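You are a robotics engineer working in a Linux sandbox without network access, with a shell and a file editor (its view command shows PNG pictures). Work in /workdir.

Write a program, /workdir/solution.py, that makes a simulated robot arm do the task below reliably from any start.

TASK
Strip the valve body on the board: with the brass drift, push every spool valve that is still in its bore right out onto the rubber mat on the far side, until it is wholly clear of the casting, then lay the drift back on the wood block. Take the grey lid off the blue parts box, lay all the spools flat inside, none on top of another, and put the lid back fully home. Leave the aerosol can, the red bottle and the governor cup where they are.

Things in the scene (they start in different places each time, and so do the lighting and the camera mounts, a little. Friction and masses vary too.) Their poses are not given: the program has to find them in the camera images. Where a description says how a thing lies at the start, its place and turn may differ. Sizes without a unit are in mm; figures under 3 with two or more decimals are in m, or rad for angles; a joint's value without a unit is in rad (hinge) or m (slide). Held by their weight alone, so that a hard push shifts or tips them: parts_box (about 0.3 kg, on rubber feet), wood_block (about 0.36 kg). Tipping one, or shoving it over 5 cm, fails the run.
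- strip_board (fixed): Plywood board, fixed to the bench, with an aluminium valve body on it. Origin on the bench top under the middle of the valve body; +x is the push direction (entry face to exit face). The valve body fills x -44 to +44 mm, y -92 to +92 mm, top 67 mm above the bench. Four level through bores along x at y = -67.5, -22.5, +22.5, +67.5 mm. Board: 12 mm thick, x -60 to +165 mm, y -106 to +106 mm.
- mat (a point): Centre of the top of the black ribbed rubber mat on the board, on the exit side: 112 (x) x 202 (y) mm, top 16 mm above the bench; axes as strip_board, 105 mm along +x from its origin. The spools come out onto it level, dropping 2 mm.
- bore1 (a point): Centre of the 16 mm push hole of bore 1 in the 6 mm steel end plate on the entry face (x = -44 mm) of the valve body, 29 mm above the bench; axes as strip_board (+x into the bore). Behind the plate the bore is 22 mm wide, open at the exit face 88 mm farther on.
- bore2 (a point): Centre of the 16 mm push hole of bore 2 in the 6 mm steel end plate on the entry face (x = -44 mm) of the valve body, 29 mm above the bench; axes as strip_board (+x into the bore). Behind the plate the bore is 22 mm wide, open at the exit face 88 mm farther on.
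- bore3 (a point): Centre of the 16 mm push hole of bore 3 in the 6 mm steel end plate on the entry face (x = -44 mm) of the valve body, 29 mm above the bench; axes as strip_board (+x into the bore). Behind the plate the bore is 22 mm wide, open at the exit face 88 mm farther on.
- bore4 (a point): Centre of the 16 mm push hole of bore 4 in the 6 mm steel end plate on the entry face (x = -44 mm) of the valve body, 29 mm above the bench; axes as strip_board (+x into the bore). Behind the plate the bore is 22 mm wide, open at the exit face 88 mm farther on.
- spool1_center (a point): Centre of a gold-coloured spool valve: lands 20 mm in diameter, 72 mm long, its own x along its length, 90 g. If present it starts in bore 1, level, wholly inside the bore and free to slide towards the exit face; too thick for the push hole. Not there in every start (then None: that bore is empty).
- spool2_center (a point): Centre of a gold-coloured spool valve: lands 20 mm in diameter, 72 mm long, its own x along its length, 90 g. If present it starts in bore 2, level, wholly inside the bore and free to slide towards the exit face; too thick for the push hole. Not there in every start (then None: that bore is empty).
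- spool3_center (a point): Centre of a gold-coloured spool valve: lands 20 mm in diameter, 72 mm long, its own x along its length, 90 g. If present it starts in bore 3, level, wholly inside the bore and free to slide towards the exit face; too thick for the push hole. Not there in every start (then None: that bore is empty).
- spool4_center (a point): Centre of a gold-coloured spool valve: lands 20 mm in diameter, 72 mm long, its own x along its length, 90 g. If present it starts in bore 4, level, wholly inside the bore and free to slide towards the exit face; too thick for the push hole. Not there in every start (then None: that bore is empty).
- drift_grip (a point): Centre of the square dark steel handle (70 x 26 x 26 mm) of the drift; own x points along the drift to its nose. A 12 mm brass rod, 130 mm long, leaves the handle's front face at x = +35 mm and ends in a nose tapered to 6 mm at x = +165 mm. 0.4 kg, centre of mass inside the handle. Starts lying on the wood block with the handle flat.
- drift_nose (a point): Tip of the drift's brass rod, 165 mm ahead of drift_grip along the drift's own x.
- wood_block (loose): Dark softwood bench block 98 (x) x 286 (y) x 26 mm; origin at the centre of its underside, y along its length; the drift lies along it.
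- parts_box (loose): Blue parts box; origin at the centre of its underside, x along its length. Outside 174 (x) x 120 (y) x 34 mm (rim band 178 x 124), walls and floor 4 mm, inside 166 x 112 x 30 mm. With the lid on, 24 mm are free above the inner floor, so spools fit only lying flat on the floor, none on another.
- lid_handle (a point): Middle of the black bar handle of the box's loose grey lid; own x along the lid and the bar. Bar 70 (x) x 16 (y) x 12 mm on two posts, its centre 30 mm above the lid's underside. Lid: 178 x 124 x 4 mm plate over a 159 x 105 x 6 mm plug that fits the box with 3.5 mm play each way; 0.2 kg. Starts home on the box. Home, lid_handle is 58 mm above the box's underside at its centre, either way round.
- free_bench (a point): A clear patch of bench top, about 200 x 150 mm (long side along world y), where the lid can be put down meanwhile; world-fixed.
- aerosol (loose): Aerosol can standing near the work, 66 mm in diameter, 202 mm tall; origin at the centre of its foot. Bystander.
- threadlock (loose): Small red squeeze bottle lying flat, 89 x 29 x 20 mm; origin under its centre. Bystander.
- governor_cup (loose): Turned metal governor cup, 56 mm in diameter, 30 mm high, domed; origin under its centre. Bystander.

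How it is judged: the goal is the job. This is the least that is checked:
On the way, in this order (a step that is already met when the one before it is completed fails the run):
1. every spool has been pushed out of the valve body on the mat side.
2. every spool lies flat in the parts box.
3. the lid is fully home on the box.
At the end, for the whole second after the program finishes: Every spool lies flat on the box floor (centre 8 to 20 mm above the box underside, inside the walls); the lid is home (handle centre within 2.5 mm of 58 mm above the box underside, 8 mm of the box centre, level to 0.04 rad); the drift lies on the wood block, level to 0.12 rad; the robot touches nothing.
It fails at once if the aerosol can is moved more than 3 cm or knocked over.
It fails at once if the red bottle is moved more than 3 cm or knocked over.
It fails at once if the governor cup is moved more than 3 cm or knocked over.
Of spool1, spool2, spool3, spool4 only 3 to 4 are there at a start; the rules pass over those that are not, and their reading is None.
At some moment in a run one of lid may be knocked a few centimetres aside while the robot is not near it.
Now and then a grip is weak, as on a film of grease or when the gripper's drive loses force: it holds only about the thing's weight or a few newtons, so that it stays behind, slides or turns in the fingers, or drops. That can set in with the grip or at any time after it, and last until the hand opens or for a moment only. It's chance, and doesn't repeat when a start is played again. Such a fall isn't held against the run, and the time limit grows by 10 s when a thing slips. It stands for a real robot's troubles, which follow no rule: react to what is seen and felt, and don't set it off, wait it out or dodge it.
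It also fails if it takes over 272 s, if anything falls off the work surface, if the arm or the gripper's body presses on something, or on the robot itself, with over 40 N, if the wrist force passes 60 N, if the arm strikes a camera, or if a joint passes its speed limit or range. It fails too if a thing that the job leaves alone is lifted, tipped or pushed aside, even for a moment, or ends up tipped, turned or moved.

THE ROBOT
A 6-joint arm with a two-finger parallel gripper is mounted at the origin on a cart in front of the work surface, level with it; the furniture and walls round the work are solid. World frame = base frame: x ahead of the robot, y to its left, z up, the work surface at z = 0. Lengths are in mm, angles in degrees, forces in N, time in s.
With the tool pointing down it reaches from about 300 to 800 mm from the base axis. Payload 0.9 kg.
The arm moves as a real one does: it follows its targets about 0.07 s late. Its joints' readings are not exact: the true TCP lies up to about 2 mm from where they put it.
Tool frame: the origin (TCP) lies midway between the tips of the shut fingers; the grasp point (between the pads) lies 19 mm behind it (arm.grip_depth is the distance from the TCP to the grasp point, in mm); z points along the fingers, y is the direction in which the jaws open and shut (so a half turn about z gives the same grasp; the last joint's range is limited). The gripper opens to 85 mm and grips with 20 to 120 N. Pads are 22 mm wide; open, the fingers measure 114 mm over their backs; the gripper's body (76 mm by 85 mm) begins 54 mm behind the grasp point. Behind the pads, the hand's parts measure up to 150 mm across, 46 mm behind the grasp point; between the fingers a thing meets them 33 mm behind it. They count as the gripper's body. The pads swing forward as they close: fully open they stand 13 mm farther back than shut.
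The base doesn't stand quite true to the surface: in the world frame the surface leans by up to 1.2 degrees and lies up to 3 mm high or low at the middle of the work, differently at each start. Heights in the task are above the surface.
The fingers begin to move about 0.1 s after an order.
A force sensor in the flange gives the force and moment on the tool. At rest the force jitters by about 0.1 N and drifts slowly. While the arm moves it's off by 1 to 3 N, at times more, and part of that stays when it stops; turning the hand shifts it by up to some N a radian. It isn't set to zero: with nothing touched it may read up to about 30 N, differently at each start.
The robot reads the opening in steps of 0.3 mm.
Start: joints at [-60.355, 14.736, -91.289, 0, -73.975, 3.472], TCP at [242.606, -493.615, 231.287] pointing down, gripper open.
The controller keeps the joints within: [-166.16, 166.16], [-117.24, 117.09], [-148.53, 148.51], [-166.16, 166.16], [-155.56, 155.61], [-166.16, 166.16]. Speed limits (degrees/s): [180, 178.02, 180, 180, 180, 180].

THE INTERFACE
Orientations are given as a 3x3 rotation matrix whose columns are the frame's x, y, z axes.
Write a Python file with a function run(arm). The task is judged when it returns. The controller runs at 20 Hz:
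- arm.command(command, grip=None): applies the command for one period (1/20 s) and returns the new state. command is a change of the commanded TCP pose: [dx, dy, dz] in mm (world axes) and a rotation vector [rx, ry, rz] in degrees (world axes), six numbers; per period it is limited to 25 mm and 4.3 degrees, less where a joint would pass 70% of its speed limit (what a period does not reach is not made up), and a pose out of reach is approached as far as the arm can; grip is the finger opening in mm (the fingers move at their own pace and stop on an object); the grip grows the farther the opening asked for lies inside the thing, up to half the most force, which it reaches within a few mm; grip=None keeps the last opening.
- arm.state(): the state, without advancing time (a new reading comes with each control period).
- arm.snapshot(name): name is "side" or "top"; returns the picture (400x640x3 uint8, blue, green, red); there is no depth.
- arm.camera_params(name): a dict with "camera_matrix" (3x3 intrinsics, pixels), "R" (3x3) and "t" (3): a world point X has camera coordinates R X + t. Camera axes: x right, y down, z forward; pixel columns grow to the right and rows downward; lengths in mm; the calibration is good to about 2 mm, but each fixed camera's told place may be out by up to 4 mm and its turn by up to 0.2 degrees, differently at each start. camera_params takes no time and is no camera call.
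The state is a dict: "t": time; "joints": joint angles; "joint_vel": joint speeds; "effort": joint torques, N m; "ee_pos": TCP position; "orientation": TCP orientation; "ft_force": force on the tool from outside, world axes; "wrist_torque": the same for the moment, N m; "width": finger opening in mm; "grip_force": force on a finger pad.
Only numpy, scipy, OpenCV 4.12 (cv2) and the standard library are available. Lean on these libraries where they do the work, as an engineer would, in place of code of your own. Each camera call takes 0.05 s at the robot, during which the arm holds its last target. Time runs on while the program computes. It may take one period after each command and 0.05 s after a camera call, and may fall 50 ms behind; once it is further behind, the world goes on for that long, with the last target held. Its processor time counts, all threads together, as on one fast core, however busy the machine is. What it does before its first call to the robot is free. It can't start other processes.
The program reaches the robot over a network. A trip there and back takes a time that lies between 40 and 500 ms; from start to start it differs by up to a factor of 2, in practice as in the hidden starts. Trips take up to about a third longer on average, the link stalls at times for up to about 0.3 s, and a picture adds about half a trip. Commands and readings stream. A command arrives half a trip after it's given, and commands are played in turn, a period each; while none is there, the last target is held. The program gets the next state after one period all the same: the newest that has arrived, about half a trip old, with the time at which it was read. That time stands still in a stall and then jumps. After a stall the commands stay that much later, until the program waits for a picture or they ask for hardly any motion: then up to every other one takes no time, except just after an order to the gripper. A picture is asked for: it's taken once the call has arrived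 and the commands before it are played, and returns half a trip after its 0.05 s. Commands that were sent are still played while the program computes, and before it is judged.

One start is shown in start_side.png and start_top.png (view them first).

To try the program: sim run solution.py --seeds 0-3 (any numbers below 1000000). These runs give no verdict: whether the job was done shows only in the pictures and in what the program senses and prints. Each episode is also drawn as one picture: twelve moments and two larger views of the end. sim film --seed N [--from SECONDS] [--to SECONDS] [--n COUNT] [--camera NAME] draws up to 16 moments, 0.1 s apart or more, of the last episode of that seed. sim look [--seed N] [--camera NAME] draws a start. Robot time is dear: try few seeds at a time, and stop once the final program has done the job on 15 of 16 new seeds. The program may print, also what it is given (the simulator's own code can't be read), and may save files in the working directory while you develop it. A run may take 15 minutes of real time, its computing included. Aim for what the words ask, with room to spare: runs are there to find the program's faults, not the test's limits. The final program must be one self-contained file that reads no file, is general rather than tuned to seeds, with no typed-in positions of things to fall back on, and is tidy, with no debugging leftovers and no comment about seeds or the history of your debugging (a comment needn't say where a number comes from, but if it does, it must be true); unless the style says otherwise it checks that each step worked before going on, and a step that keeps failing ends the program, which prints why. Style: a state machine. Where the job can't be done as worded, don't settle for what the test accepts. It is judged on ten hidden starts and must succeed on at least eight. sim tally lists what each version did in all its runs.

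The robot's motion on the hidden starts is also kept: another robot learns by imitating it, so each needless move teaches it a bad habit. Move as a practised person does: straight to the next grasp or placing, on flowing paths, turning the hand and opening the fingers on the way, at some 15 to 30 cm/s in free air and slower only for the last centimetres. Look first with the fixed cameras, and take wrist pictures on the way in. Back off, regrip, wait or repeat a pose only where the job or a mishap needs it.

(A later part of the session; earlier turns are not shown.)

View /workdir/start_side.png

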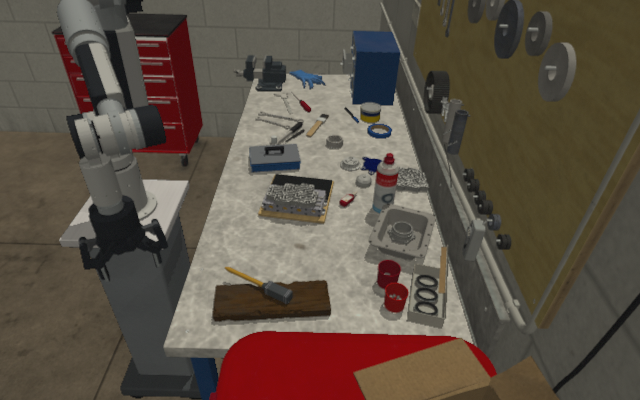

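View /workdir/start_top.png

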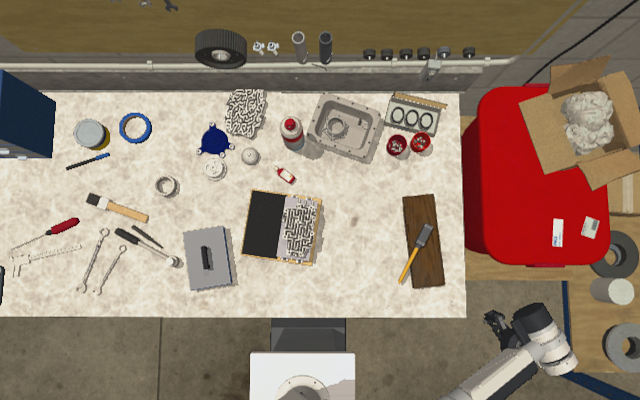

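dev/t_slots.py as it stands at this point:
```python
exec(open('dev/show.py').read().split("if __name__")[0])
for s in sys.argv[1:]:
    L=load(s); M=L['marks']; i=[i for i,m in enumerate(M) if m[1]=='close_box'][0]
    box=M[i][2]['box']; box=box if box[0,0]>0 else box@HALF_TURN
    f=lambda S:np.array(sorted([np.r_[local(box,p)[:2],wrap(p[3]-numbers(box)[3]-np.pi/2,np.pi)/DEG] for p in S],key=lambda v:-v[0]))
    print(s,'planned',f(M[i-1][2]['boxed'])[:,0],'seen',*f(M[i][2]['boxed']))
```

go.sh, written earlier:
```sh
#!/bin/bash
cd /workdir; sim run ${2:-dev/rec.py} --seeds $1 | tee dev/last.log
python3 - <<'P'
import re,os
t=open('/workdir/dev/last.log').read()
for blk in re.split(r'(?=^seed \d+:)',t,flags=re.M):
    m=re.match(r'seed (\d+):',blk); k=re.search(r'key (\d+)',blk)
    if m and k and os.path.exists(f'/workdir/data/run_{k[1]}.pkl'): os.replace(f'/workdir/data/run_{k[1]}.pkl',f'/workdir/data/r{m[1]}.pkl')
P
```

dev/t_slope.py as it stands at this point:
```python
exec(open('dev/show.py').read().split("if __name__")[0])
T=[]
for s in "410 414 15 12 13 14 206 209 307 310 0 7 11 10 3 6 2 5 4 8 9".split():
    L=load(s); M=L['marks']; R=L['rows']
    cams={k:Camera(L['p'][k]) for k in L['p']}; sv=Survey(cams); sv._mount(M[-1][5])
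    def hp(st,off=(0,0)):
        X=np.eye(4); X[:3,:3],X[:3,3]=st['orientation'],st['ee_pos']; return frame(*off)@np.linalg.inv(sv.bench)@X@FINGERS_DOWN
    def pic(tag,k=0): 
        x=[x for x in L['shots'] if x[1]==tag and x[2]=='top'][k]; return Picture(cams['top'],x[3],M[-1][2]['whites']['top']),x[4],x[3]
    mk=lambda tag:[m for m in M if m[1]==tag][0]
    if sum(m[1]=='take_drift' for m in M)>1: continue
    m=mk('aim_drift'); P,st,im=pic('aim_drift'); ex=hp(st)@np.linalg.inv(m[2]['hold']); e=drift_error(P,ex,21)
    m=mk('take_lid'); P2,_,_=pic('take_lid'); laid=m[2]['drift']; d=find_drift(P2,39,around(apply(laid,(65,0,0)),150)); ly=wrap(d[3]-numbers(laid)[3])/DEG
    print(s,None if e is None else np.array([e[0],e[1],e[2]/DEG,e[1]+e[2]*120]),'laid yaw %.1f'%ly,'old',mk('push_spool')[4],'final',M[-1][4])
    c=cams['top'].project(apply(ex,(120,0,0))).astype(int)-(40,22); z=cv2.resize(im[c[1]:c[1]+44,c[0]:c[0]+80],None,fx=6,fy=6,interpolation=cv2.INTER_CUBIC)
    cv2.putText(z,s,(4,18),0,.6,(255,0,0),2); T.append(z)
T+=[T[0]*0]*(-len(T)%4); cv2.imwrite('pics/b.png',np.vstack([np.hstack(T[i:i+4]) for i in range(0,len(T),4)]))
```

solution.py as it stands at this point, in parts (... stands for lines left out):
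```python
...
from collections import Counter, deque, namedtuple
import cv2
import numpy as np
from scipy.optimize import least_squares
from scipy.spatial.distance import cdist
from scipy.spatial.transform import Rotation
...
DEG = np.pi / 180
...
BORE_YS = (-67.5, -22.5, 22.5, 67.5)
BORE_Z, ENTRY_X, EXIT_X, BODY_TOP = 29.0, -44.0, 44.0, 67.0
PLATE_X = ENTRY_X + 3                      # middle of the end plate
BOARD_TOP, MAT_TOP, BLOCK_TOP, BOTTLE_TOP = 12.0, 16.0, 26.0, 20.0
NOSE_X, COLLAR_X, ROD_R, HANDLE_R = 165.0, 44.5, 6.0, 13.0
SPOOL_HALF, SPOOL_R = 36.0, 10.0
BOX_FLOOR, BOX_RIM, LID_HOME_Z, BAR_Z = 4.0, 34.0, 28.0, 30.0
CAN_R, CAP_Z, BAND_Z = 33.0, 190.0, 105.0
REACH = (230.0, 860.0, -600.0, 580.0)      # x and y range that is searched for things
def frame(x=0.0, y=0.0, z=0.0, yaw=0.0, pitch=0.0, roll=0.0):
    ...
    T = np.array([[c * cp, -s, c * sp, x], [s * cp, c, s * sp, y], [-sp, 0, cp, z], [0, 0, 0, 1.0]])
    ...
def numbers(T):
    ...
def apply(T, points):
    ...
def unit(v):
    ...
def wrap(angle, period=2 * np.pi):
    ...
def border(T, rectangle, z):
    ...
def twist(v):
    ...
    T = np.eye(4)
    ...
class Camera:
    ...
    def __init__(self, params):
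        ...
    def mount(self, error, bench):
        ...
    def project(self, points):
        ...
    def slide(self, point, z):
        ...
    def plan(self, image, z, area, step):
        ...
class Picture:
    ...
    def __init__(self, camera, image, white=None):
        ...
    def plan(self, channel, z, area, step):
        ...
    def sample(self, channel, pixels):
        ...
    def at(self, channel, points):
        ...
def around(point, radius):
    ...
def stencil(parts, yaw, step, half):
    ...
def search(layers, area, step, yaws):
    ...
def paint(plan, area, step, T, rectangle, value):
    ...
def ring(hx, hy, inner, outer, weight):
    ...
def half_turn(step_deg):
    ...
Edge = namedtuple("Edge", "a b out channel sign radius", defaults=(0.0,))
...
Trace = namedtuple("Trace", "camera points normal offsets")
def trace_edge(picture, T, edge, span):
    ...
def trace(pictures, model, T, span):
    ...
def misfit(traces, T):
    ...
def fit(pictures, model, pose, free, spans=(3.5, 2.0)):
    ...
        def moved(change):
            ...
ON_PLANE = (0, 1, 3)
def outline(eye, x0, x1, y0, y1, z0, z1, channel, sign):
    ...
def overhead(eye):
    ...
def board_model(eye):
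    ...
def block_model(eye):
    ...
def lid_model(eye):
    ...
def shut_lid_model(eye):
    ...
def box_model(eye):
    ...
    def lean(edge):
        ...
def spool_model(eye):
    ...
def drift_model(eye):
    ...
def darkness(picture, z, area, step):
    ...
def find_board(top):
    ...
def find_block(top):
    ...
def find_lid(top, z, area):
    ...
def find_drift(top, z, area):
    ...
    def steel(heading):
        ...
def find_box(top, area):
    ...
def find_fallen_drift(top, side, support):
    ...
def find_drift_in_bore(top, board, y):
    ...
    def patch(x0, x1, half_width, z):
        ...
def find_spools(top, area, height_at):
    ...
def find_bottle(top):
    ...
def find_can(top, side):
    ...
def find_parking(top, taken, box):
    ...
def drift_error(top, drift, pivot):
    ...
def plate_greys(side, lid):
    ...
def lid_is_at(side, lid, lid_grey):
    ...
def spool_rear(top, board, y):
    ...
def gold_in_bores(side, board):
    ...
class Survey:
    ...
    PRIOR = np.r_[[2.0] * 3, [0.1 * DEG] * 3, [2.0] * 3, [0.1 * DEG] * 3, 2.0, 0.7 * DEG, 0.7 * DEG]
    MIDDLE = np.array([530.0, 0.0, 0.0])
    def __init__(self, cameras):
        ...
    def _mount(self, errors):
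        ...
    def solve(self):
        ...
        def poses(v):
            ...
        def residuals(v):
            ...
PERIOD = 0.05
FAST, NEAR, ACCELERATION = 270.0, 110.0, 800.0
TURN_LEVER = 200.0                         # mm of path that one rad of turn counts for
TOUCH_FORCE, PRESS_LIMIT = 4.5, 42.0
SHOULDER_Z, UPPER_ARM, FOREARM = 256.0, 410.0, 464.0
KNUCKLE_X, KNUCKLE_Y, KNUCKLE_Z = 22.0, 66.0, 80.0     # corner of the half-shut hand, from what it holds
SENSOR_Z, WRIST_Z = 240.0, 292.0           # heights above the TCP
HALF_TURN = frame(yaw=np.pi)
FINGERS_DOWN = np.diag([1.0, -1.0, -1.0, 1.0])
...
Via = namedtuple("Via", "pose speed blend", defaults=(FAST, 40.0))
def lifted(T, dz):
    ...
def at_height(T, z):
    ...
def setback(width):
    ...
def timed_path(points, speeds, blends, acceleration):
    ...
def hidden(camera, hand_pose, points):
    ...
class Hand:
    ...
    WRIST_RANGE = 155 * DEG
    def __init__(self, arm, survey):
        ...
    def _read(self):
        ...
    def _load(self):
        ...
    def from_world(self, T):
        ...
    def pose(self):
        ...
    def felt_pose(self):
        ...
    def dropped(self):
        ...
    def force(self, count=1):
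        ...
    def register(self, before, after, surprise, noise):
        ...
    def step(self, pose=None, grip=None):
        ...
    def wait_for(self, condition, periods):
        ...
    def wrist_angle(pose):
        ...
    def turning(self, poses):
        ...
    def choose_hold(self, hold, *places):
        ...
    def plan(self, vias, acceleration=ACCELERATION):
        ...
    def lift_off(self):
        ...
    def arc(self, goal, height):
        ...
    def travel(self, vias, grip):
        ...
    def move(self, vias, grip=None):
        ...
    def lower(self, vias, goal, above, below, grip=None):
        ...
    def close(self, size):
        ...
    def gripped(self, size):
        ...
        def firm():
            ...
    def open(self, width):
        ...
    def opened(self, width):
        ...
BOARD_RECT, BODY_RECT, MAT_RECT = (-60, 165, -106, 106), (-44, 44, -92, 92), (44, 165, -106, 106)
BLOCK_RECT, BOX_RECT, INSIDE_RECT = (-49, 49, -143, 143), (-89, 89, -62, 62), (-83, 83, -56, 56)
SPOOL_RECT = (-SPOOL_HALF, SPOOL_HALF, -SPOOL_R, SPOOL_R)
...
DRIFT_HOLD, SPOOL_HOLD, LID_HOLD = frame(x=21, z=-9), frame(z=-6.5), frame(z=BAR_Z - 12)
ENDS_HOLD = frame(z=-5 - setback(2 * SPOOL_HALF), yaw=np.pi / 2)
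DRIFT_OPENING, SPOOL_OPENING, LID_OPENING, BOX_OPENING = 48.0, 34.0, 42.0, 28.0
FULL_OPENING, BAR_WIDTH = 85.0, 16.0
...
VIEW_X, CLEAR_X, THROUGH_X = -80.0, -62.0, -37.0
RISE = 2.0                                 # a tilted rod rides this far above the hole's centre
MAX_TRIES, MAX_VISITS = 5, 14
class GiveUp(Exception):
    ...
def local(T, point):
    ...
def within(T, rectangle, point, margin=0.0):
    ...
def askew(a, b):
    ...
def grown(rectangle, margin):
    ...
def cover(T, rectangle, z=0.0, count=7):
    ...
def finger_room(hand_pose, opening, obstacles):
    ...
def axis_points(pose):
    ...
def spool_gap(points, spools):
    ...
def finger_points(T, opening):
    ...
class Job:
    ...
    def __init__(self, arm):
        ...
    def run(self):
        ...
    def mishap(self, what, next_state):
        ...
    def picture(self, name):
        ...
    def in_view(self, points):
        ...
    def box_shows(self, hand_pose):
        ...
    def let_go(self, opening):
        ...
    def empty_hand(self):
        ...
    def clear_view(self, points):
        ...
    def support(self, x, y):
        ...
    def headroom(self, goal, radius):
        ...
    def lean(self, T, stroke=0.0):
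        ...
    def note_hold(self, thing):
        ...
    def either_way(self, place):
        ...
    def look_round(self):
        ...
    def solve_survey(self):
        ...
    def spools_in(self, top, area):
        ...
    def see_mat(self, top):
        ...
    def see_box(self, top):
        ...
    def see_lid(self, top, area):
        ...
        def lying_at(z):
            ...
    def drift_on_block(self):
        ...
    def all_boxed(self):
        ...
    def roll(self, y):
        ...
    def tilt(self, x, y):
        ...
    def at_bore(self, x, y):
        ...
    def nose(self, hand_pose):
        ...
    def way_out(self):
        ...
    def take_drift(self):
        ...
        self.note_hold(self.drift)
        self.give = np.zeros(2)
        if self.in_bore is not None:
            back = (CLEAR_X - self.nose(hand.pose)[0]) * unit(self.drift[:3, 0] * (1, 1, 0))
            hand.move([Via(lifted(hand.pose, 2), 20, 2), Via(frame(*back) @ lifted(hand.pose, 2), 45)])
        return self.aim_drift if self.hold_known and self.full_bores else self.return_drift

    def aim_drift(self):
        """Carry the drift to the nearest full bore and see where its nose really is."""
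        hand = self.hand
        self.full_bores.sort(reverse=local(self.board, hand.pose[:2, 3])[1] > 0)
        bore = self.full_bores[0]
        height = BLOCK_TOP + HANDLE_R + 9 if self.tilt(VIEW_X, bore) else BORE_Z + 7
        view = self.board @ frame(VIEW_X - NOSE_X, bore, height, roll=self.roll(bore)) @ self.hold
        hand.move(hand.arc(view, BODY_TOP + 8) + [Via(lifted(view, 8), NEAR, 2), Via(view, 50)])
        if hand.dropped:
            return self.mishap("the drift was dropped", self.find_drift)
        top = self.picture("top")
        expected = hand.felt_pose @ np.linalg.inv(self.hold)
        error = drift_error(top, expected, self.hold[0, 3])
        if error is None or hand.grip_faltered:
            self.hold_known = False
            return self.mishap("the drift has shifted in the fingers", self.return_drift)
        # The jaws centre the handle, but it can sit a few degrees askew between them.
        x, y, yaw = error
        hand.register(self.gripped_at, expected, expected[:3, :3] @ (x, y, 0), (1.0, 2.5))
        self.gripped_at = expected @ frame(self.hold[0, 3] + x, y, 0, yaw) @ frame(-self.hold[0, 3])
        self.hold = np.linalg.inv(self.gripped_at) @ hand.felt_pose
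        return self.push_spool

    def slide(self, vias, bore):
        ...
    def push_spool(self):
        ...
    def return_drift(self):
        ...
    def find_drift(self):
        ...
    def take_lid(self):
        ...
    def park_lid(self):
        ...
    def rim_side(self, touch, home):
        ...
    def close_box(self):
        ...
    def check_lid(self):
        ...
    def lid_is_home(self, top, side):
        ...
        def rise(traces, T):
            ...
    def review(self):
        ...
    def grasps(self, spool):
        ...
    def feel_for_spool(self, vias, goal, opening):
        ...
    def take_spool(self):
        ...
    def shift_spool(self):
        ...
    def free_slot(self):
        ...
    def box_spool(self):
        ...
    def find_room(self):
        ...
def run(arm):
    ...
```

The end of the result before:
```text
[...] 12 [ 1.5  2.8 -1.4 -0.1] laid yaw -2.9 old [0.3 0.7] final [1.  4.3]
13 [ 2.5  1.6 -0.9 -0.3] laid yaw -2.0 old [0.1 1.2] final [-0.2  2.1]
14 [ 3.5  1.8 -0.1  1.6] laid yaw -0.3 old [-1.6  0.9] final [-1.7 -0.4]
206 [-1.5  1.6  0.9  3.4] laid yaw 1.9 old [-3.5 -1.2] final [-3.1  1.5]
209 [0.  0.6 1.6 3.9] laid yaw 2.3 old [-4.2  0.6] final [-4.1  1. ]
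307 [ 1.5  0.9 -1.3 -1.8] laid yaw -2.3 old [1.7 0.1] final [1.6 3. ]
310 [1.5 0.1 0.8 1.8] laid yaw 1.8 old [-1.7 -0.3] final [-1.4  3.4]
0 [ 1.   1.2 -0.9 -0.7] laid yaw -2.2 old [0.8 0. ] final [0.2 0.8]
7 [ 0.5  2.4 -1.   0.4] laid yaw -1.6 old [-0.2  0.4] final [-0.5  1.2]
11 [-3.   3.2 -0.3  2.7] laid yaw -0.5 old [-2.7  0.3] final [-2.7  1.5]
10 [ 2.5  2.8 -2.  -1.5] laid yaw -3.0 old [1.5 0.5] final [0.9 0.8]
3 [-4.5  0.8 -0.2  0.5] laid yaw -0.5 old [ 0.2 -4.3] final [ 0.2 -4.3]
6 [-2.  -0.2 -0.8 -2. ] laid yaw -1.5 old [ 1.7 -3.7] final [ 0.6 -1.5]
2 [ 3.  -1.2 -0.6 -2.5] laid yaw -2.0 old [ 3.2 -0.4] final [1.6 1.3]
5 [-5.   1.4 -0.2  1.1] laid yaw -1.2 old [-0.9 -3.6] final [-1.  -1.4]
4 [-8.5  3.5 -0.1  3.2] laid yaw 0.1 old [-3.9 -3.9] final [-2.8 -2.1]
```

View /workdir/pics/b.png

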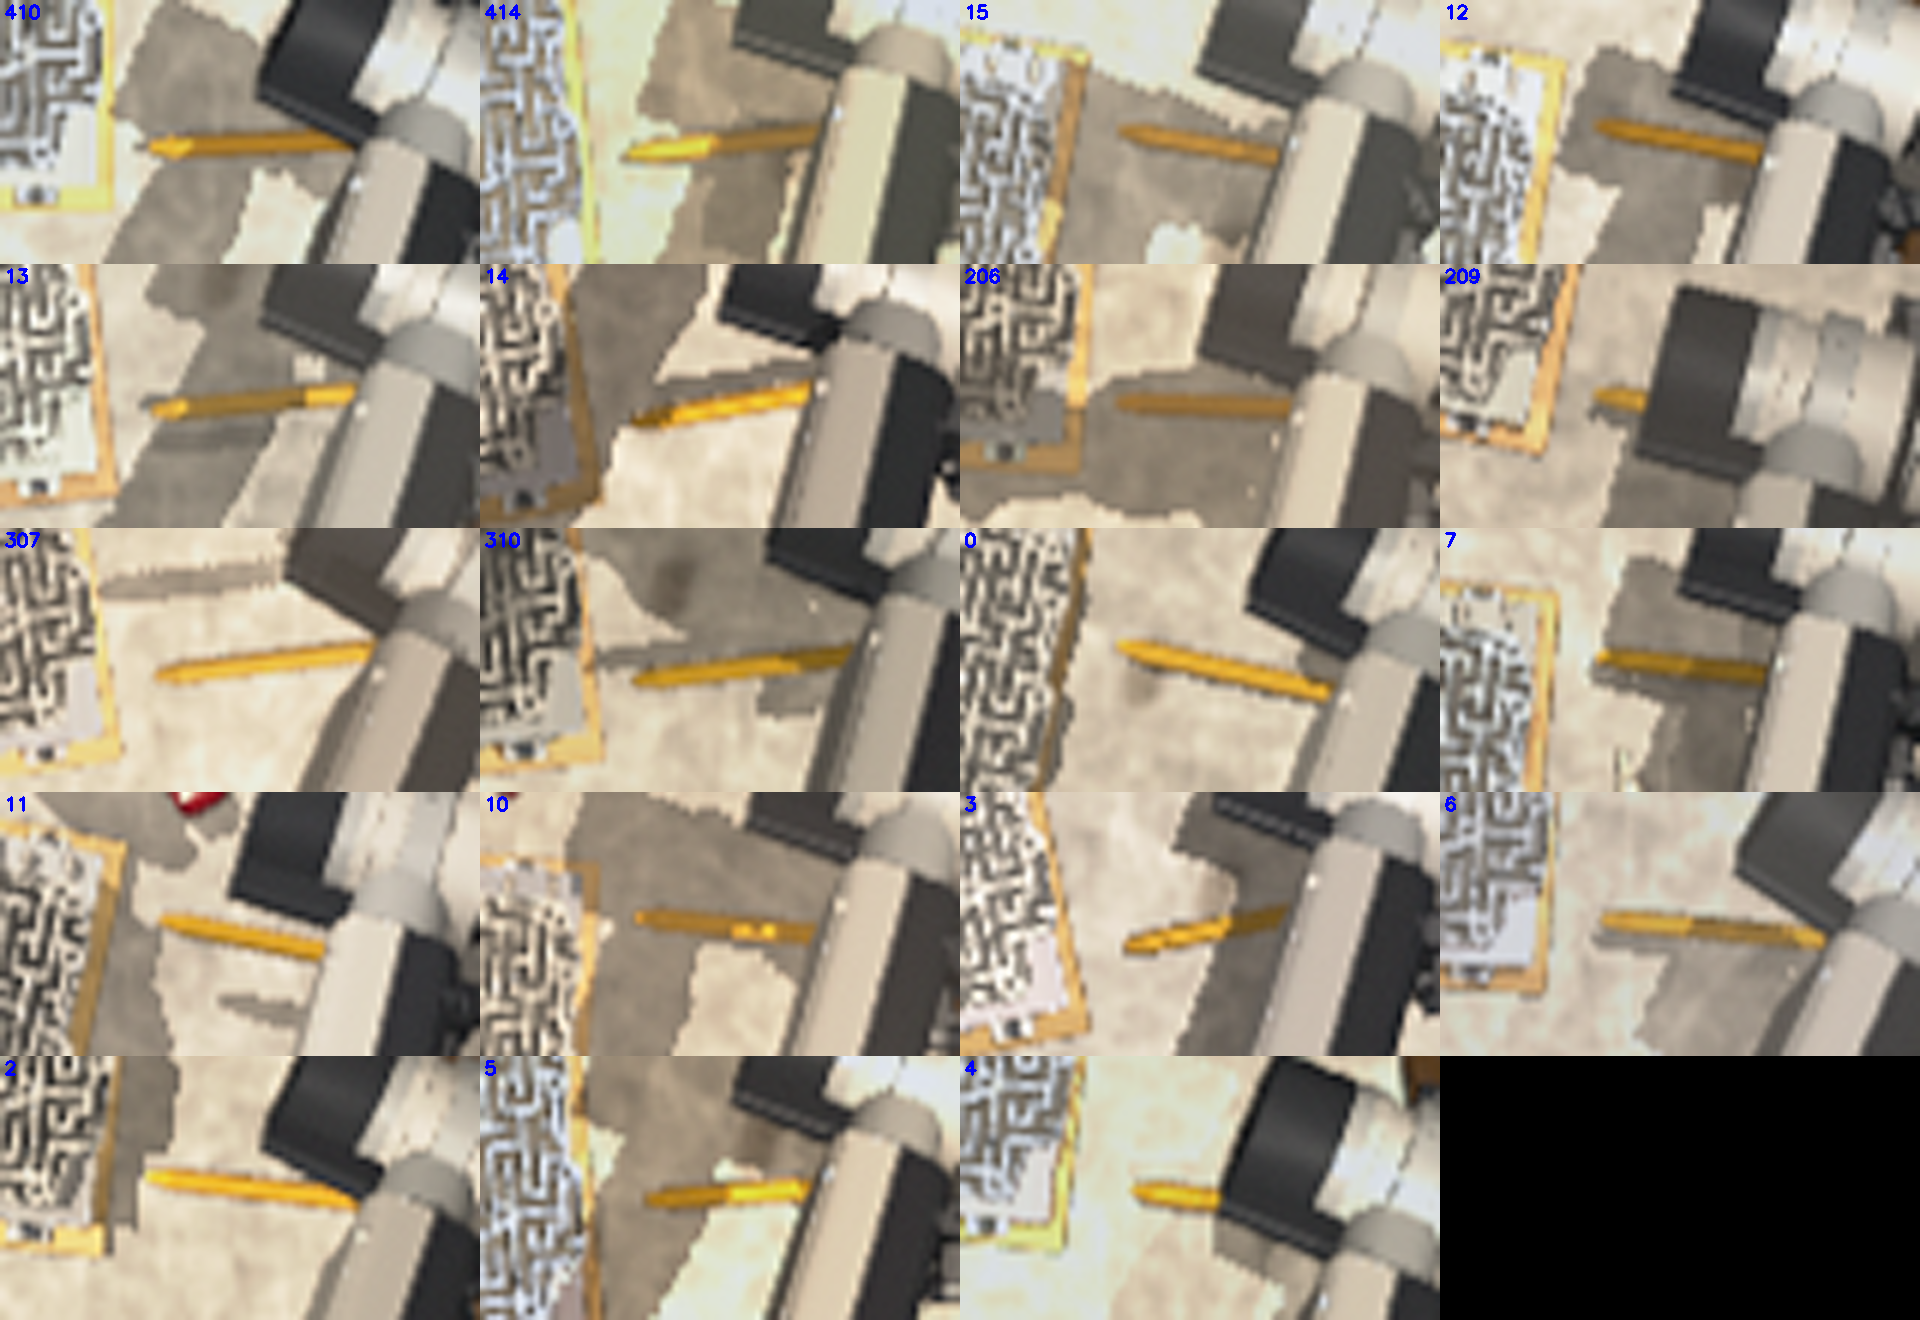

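```bash
cd /workdir && python3 - <<'P'
def sub(path,a,b):
    s=open(path).read(); assert s.count(a)==1,(a,s.count(a)); open(path,'w').write(s.replace(a,b))
J='dev/p3_job.py'
s=open(J).read(); a=s.index("    def aim_drift"); b=s.index("        hand.move(hand.arc(view")
s=s[:a]+'''    def view_pose(self, y):
        """Hand pose that shows the drift to the camera in front of the bore at y."""
        height = BLOCK_TOP + HANDLE_R + 9 if self.tilt(VIEW_X, y) else BORE_Z + 7
        return self.board @ frame(VIEW_X - NOSE_X, y, height, roll=self.roll(y)) @ self.hold

    def aim_drift(self):
        """Carry the drift to the nearer end of the row, unless the wrist hides it there, and see how it sits."""
        hand = self.hand

        def cost(y):
            pose = self.view_pose(y)
            rod = apply(pose @ np.linalg.inv(self.hold), [(NOSE_X - back, 0, 0) for back in (5, 20, 35)])
            return np.linalg.norm(pose[:2, 3] - hand.pose[:2, 3]) + 200 * hidden(self.cameras["top"], pose, rod).sum()

        self.full_bores.sort(reverse=bool(cost(max(self.full_bores)) < cost(min(self.full_bores))))
        view = self.view_pose(self.full_bores[0])
'''+s[b:]
open(J,'w').write(s)
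P
cat dev/p1_vision.py dev/p2_motion.py dev/p3_job.py > solution.py; python3 -m pyflakes solution.py; awk 'length>120' solution.py
sed -i "s/    print(s,None if e/    print(s,hidden(cams['top'],hp(st),apply(ex,[(x,0,0) for x in (160,145,130,115,100)]))*1,hp(st)[:2,3],None if e/" dev/t_slope.py; python3 dev/t_slope.py | cut -c1-45; dev/go.sh 410,414,207,209 | cut -c1-700; python3 dev/t_slots.py 410 414 207 209; sim tally | tail -2
```

```text
410 [0 0 0 0 0] [ 418.  -230.8] [ 3.5 -1.   2
414 [0 0 0 0 0] [ 562.  -219.7] [4.  0.6 0.7 
15 [0 0 0 0 0] [ 586.  -238.8] [-2.   2.8  0.
12 [0 0 0 0 0] [ 547.8 -220.4] [ 1.5  2.8 -1.
13 [0 0 0 0 0] [ 493.5 -261.1] [ 2.5  1.6 -0.
14 [0 0 0 0 0] [ 492.9 -209.9] [ 3.5  1.8 -0.
206 [0 0 0 0 0] [ 517.8 -202.9] [-1.5  1.6  0
209 [0 0 0 1 1] [ 424.9 -150.4] [0.  0.6 1.6 
307 [0 0 0 0 0] [ 470.1 -300.1] [ 1.5  0.9 -1
310 [0 0 0 0 0] [ 514.7 -277.1] [1.5 0.1 0.8 
0 [0 0 0 0 0] [ 533.9 -278. ] [ 1.   1.2 -0.9
7 [0 0 0 0 0] [ 629.3 -206.4] [ 0.5  2.4 -1. 
11 [0 0 0 0 0] [ 563.6 -203.3] [-3.   3.2 -0.
10 [0 0 0 0 0] [ 645.8 -271.1] [ 2.5  2.8 -2.
3 [0 0 0 0 0] [ 549.4 -245.3] [-4.5  0.8 -0.2
6 [0 0 0 0 0] [ 441.1 -308.8] [-2.  -0.2 -0.8
2 [0 0 0 0 0] [ 451.9 -258.6] [ 3.  -1.2 -0.6
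5 [0 0 0 0 0] [ 529.4 -234.6] [-5.   1.4 -0.2
4 [0 0 0 0 0] [ 434.3 -231.4] [-8.5  3.5 -0.1
seed 410: stopped at 66.70 s: the program stopped with an error, or used up its computing time (66.7 s, 1.5 s of it while the program computed)
  peaks (forces smoothed over 0.04 s; joint_speed as a share of its limit): {'wrist_N': 30.32, 'joint_speed': 0.31}
  printed:
    Traceback (most recent call last):
      File "/workdir/dev/rec.py", line 36, in run
        pickle.dump(dict(rows=r.rows,shots=r.shots,marks=marks,p=P),open('/workdir/data/run_%d.pkl'%key,'wb'))
        ~~~~~~~~~~~^^^^^^^^^^^^^^^^^^^^^^^^^^^^^^^^^^^^^^^^^^^^^^^^^^^^^^^^^^^^^^^^^^^^^^^^^^^^^^^^^^^^^^^^^^^
    OSError: [Errno 27] File too large
    DONE
    FINAL lid [1.8 1.  0. ] 0.04836957683021682
    look_round@0.0 take_drift@0.3 aim_drift@4.4 push_spool@6.3 push_spool@8.8 push_spool@12.3 push_spool@15.8 return_drift@19.3 find_drift@23.1 take_lid@25.0 park_lid@29.6 take_spool@33.6 box_spool@36.7 take_spool@39.1 box_spool@41.5 take_spool@44.6 box_spool@46.8 take_spool@50.2 box_spool@52.4 take_lid@56.0 close_box@60.1
    offset [1.1 2.6] perr 1.5112796611463573 give [ 0.  -0.3]
    key 604494
seed 414: stopped at 55.42 s: the program stopped with an error, or used up its computing time (55.42 s, 1.08 s of it while the program computed)
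  peaks (forces smoothed over 0.04 s; joint_speed as a share of its limit): {'wrist_N': 33.46, 'joint_speed': 0.3}
  printed:
    Traceback (most recent call last):
      File "/workdir/dev/rec.py", line 36, in run
        pickle.dump(dict(rows=r.rows,shots=r.shots,marks=marks,p=P),open('/workdir/data/run_%d.pkl'%key,'wb'))
        ~~~~~~~~~~~^^^^^^^^^^^^^^^^^^^^^^^^^^^^^^^^^^^^^^^^^^^^^^^^^^^^^^^^^^^^^^^^^^^^^^^^^^^^^^^^^^^^^^^^^^^
    OSError: [Errno 27] File too large
    DONE
    FINAL lid [-0.3 -0.1  0. ] 0.01784233902253962
    look_round@0.0 take_drift@0.3 aim_drift@4.2 push_spool@7.0 push_spool@9.5 push_spool@13.2 return_drift@16.8 take_lid@21.2 park_lid@25.5 take_spool@29.7 box_spool@31.8 take_spool@34.2 box_spool@36.4 take_spool@39.7 box_spool@42.0 take_lid@46.1 close_box@48.9
    offset [-0.3  1.2] perr 0.5114611646150209 give [0. 0.]
    key 614849
seed 207: stopped at 63.09 s: the program stopped with an error, or used up its computing time (63.09 s, 1.19 s of it while the program computed)
  peaks (forces smoothed over 0.04 s; joint_speed as a share of its limit): {'wrist_N': 31.82, 'joint_speed': 0.38}
  printed:
    Traceback (most recent call last):
      File "/workdir/dev/rec.py", line 36, in run
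        pickle.dump(dict(rows=r.rows,shots=r.shots,marks=marks,p=P),open('/workdir/data/run_%d.pkl'%key,'wb'))
        ~~~~~~~~~~~^^^^^^^^^^^^^^^^^^^^^^^^^^^^^^^^^^^^^^^^^^^^^^^^^^^^^^^^^^^^^^^^^^^^^^^^^^^^^^^^^^^^^^^^^^^
    OSError: [Errno 27] File too large
    DONE
    FINAL lid [ 3.  -1.3  0. ] -0.4011049719172221
    look_round@0.0 take_drift@0.3 aim_drift@4.2 push_spool@7.2 push_spool@9.8 push_spool@13.2 push_spool@16.7 return_drift@20.3 take_lid@24.3 park_lid@28.6 take_spool@32.6 box_spool@35.6 take_spool@37.9 box_spool@40.1 take_spool@43.0 box_spool@45.0 take_spool@48.1 box_spool@50.4 take_lid@53.7 close_box@57.0
    offset [-2.  -1.2] perr -1.554837739055511 give [0. 0.]
    key 606452
seed 209: stopped at 63.83 s: the program stopped with an error, or used up its computing time (63.83 s, 1.12 s of it while the program computed)
  peaks (forces smoothed over 0.04 s; joint_speed as a share of its limit): {'wrist_N': 26.38, 'joint_speed': 0.26}
  printed:
    Traceback (most recent call last):
      File "/workdir/dev/rec.py", line 36, in run
        pickle.dump(dict(rows=r.rows,shots=r.shots,marks=marks,p=P),open('/workdir/data/run_%d.pkl'%key,'wb'))
        ~~~~~~~~~~~^^^^^^^^^^^^^^^^^^^^^^^^^^^^^^^^^^^^^^^^^^^^^^^^^^^^^^^^^^^^^^^^^^^^^^^^^^^^^^^^^^^^^^^^^^^
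    OSError: [Errno 27] File too large
    DONE
    FINAL lid [0.1 2.1 0. ] 0.07492008907195254
    look_round@0.0 take_drift@0.3 aim_drift@4.8 push_spool@6.4 push_spool@8.9 push_spool@12.4 push_spool@16.0 return_drift@19.5 take_lid@23.3 park_lid@27.8 take_spool@31.7 box_spool@34.9 take_spool@37.6 box_spool@39.8 take_spool@42.8 box_spool@44.8 take_spool@47.8 box_spool@50.0 take_lid@53.1 close_box@57.2
    offset [-0.6 -0. ] perr 0.30700014097653394 give [0. 0.]
    key 616462
seed 207 drawn, picture: /workdir/pics/film_101_207.png
seed 209 drawn, picture: /workdir/pics/film_101_209.png
seed 410 drawn, picture: /workdir/pics/film_101_410.png
seed 414 drawn, picture: /workdir/pics/film_101_414.png
4 run
version 16, solution.py: 17 runs, on seeds 310,400-415; peak wrist force 41 N, highest fall 3 mm, largest shift of a thing to be left alone 5 mm
The program as it stands hasn't run.
Traceback (most recent call last):
  File "/workdir/dev/t_slots.py", line 3, in <module>
    L=load(s); M=L['marks']; i=[i for i,m in enumerate(M) if m[1]=='close_box'][0]
  File "<string>", line 4, in load
ModuleNotFoundError: No module named 'program'
```

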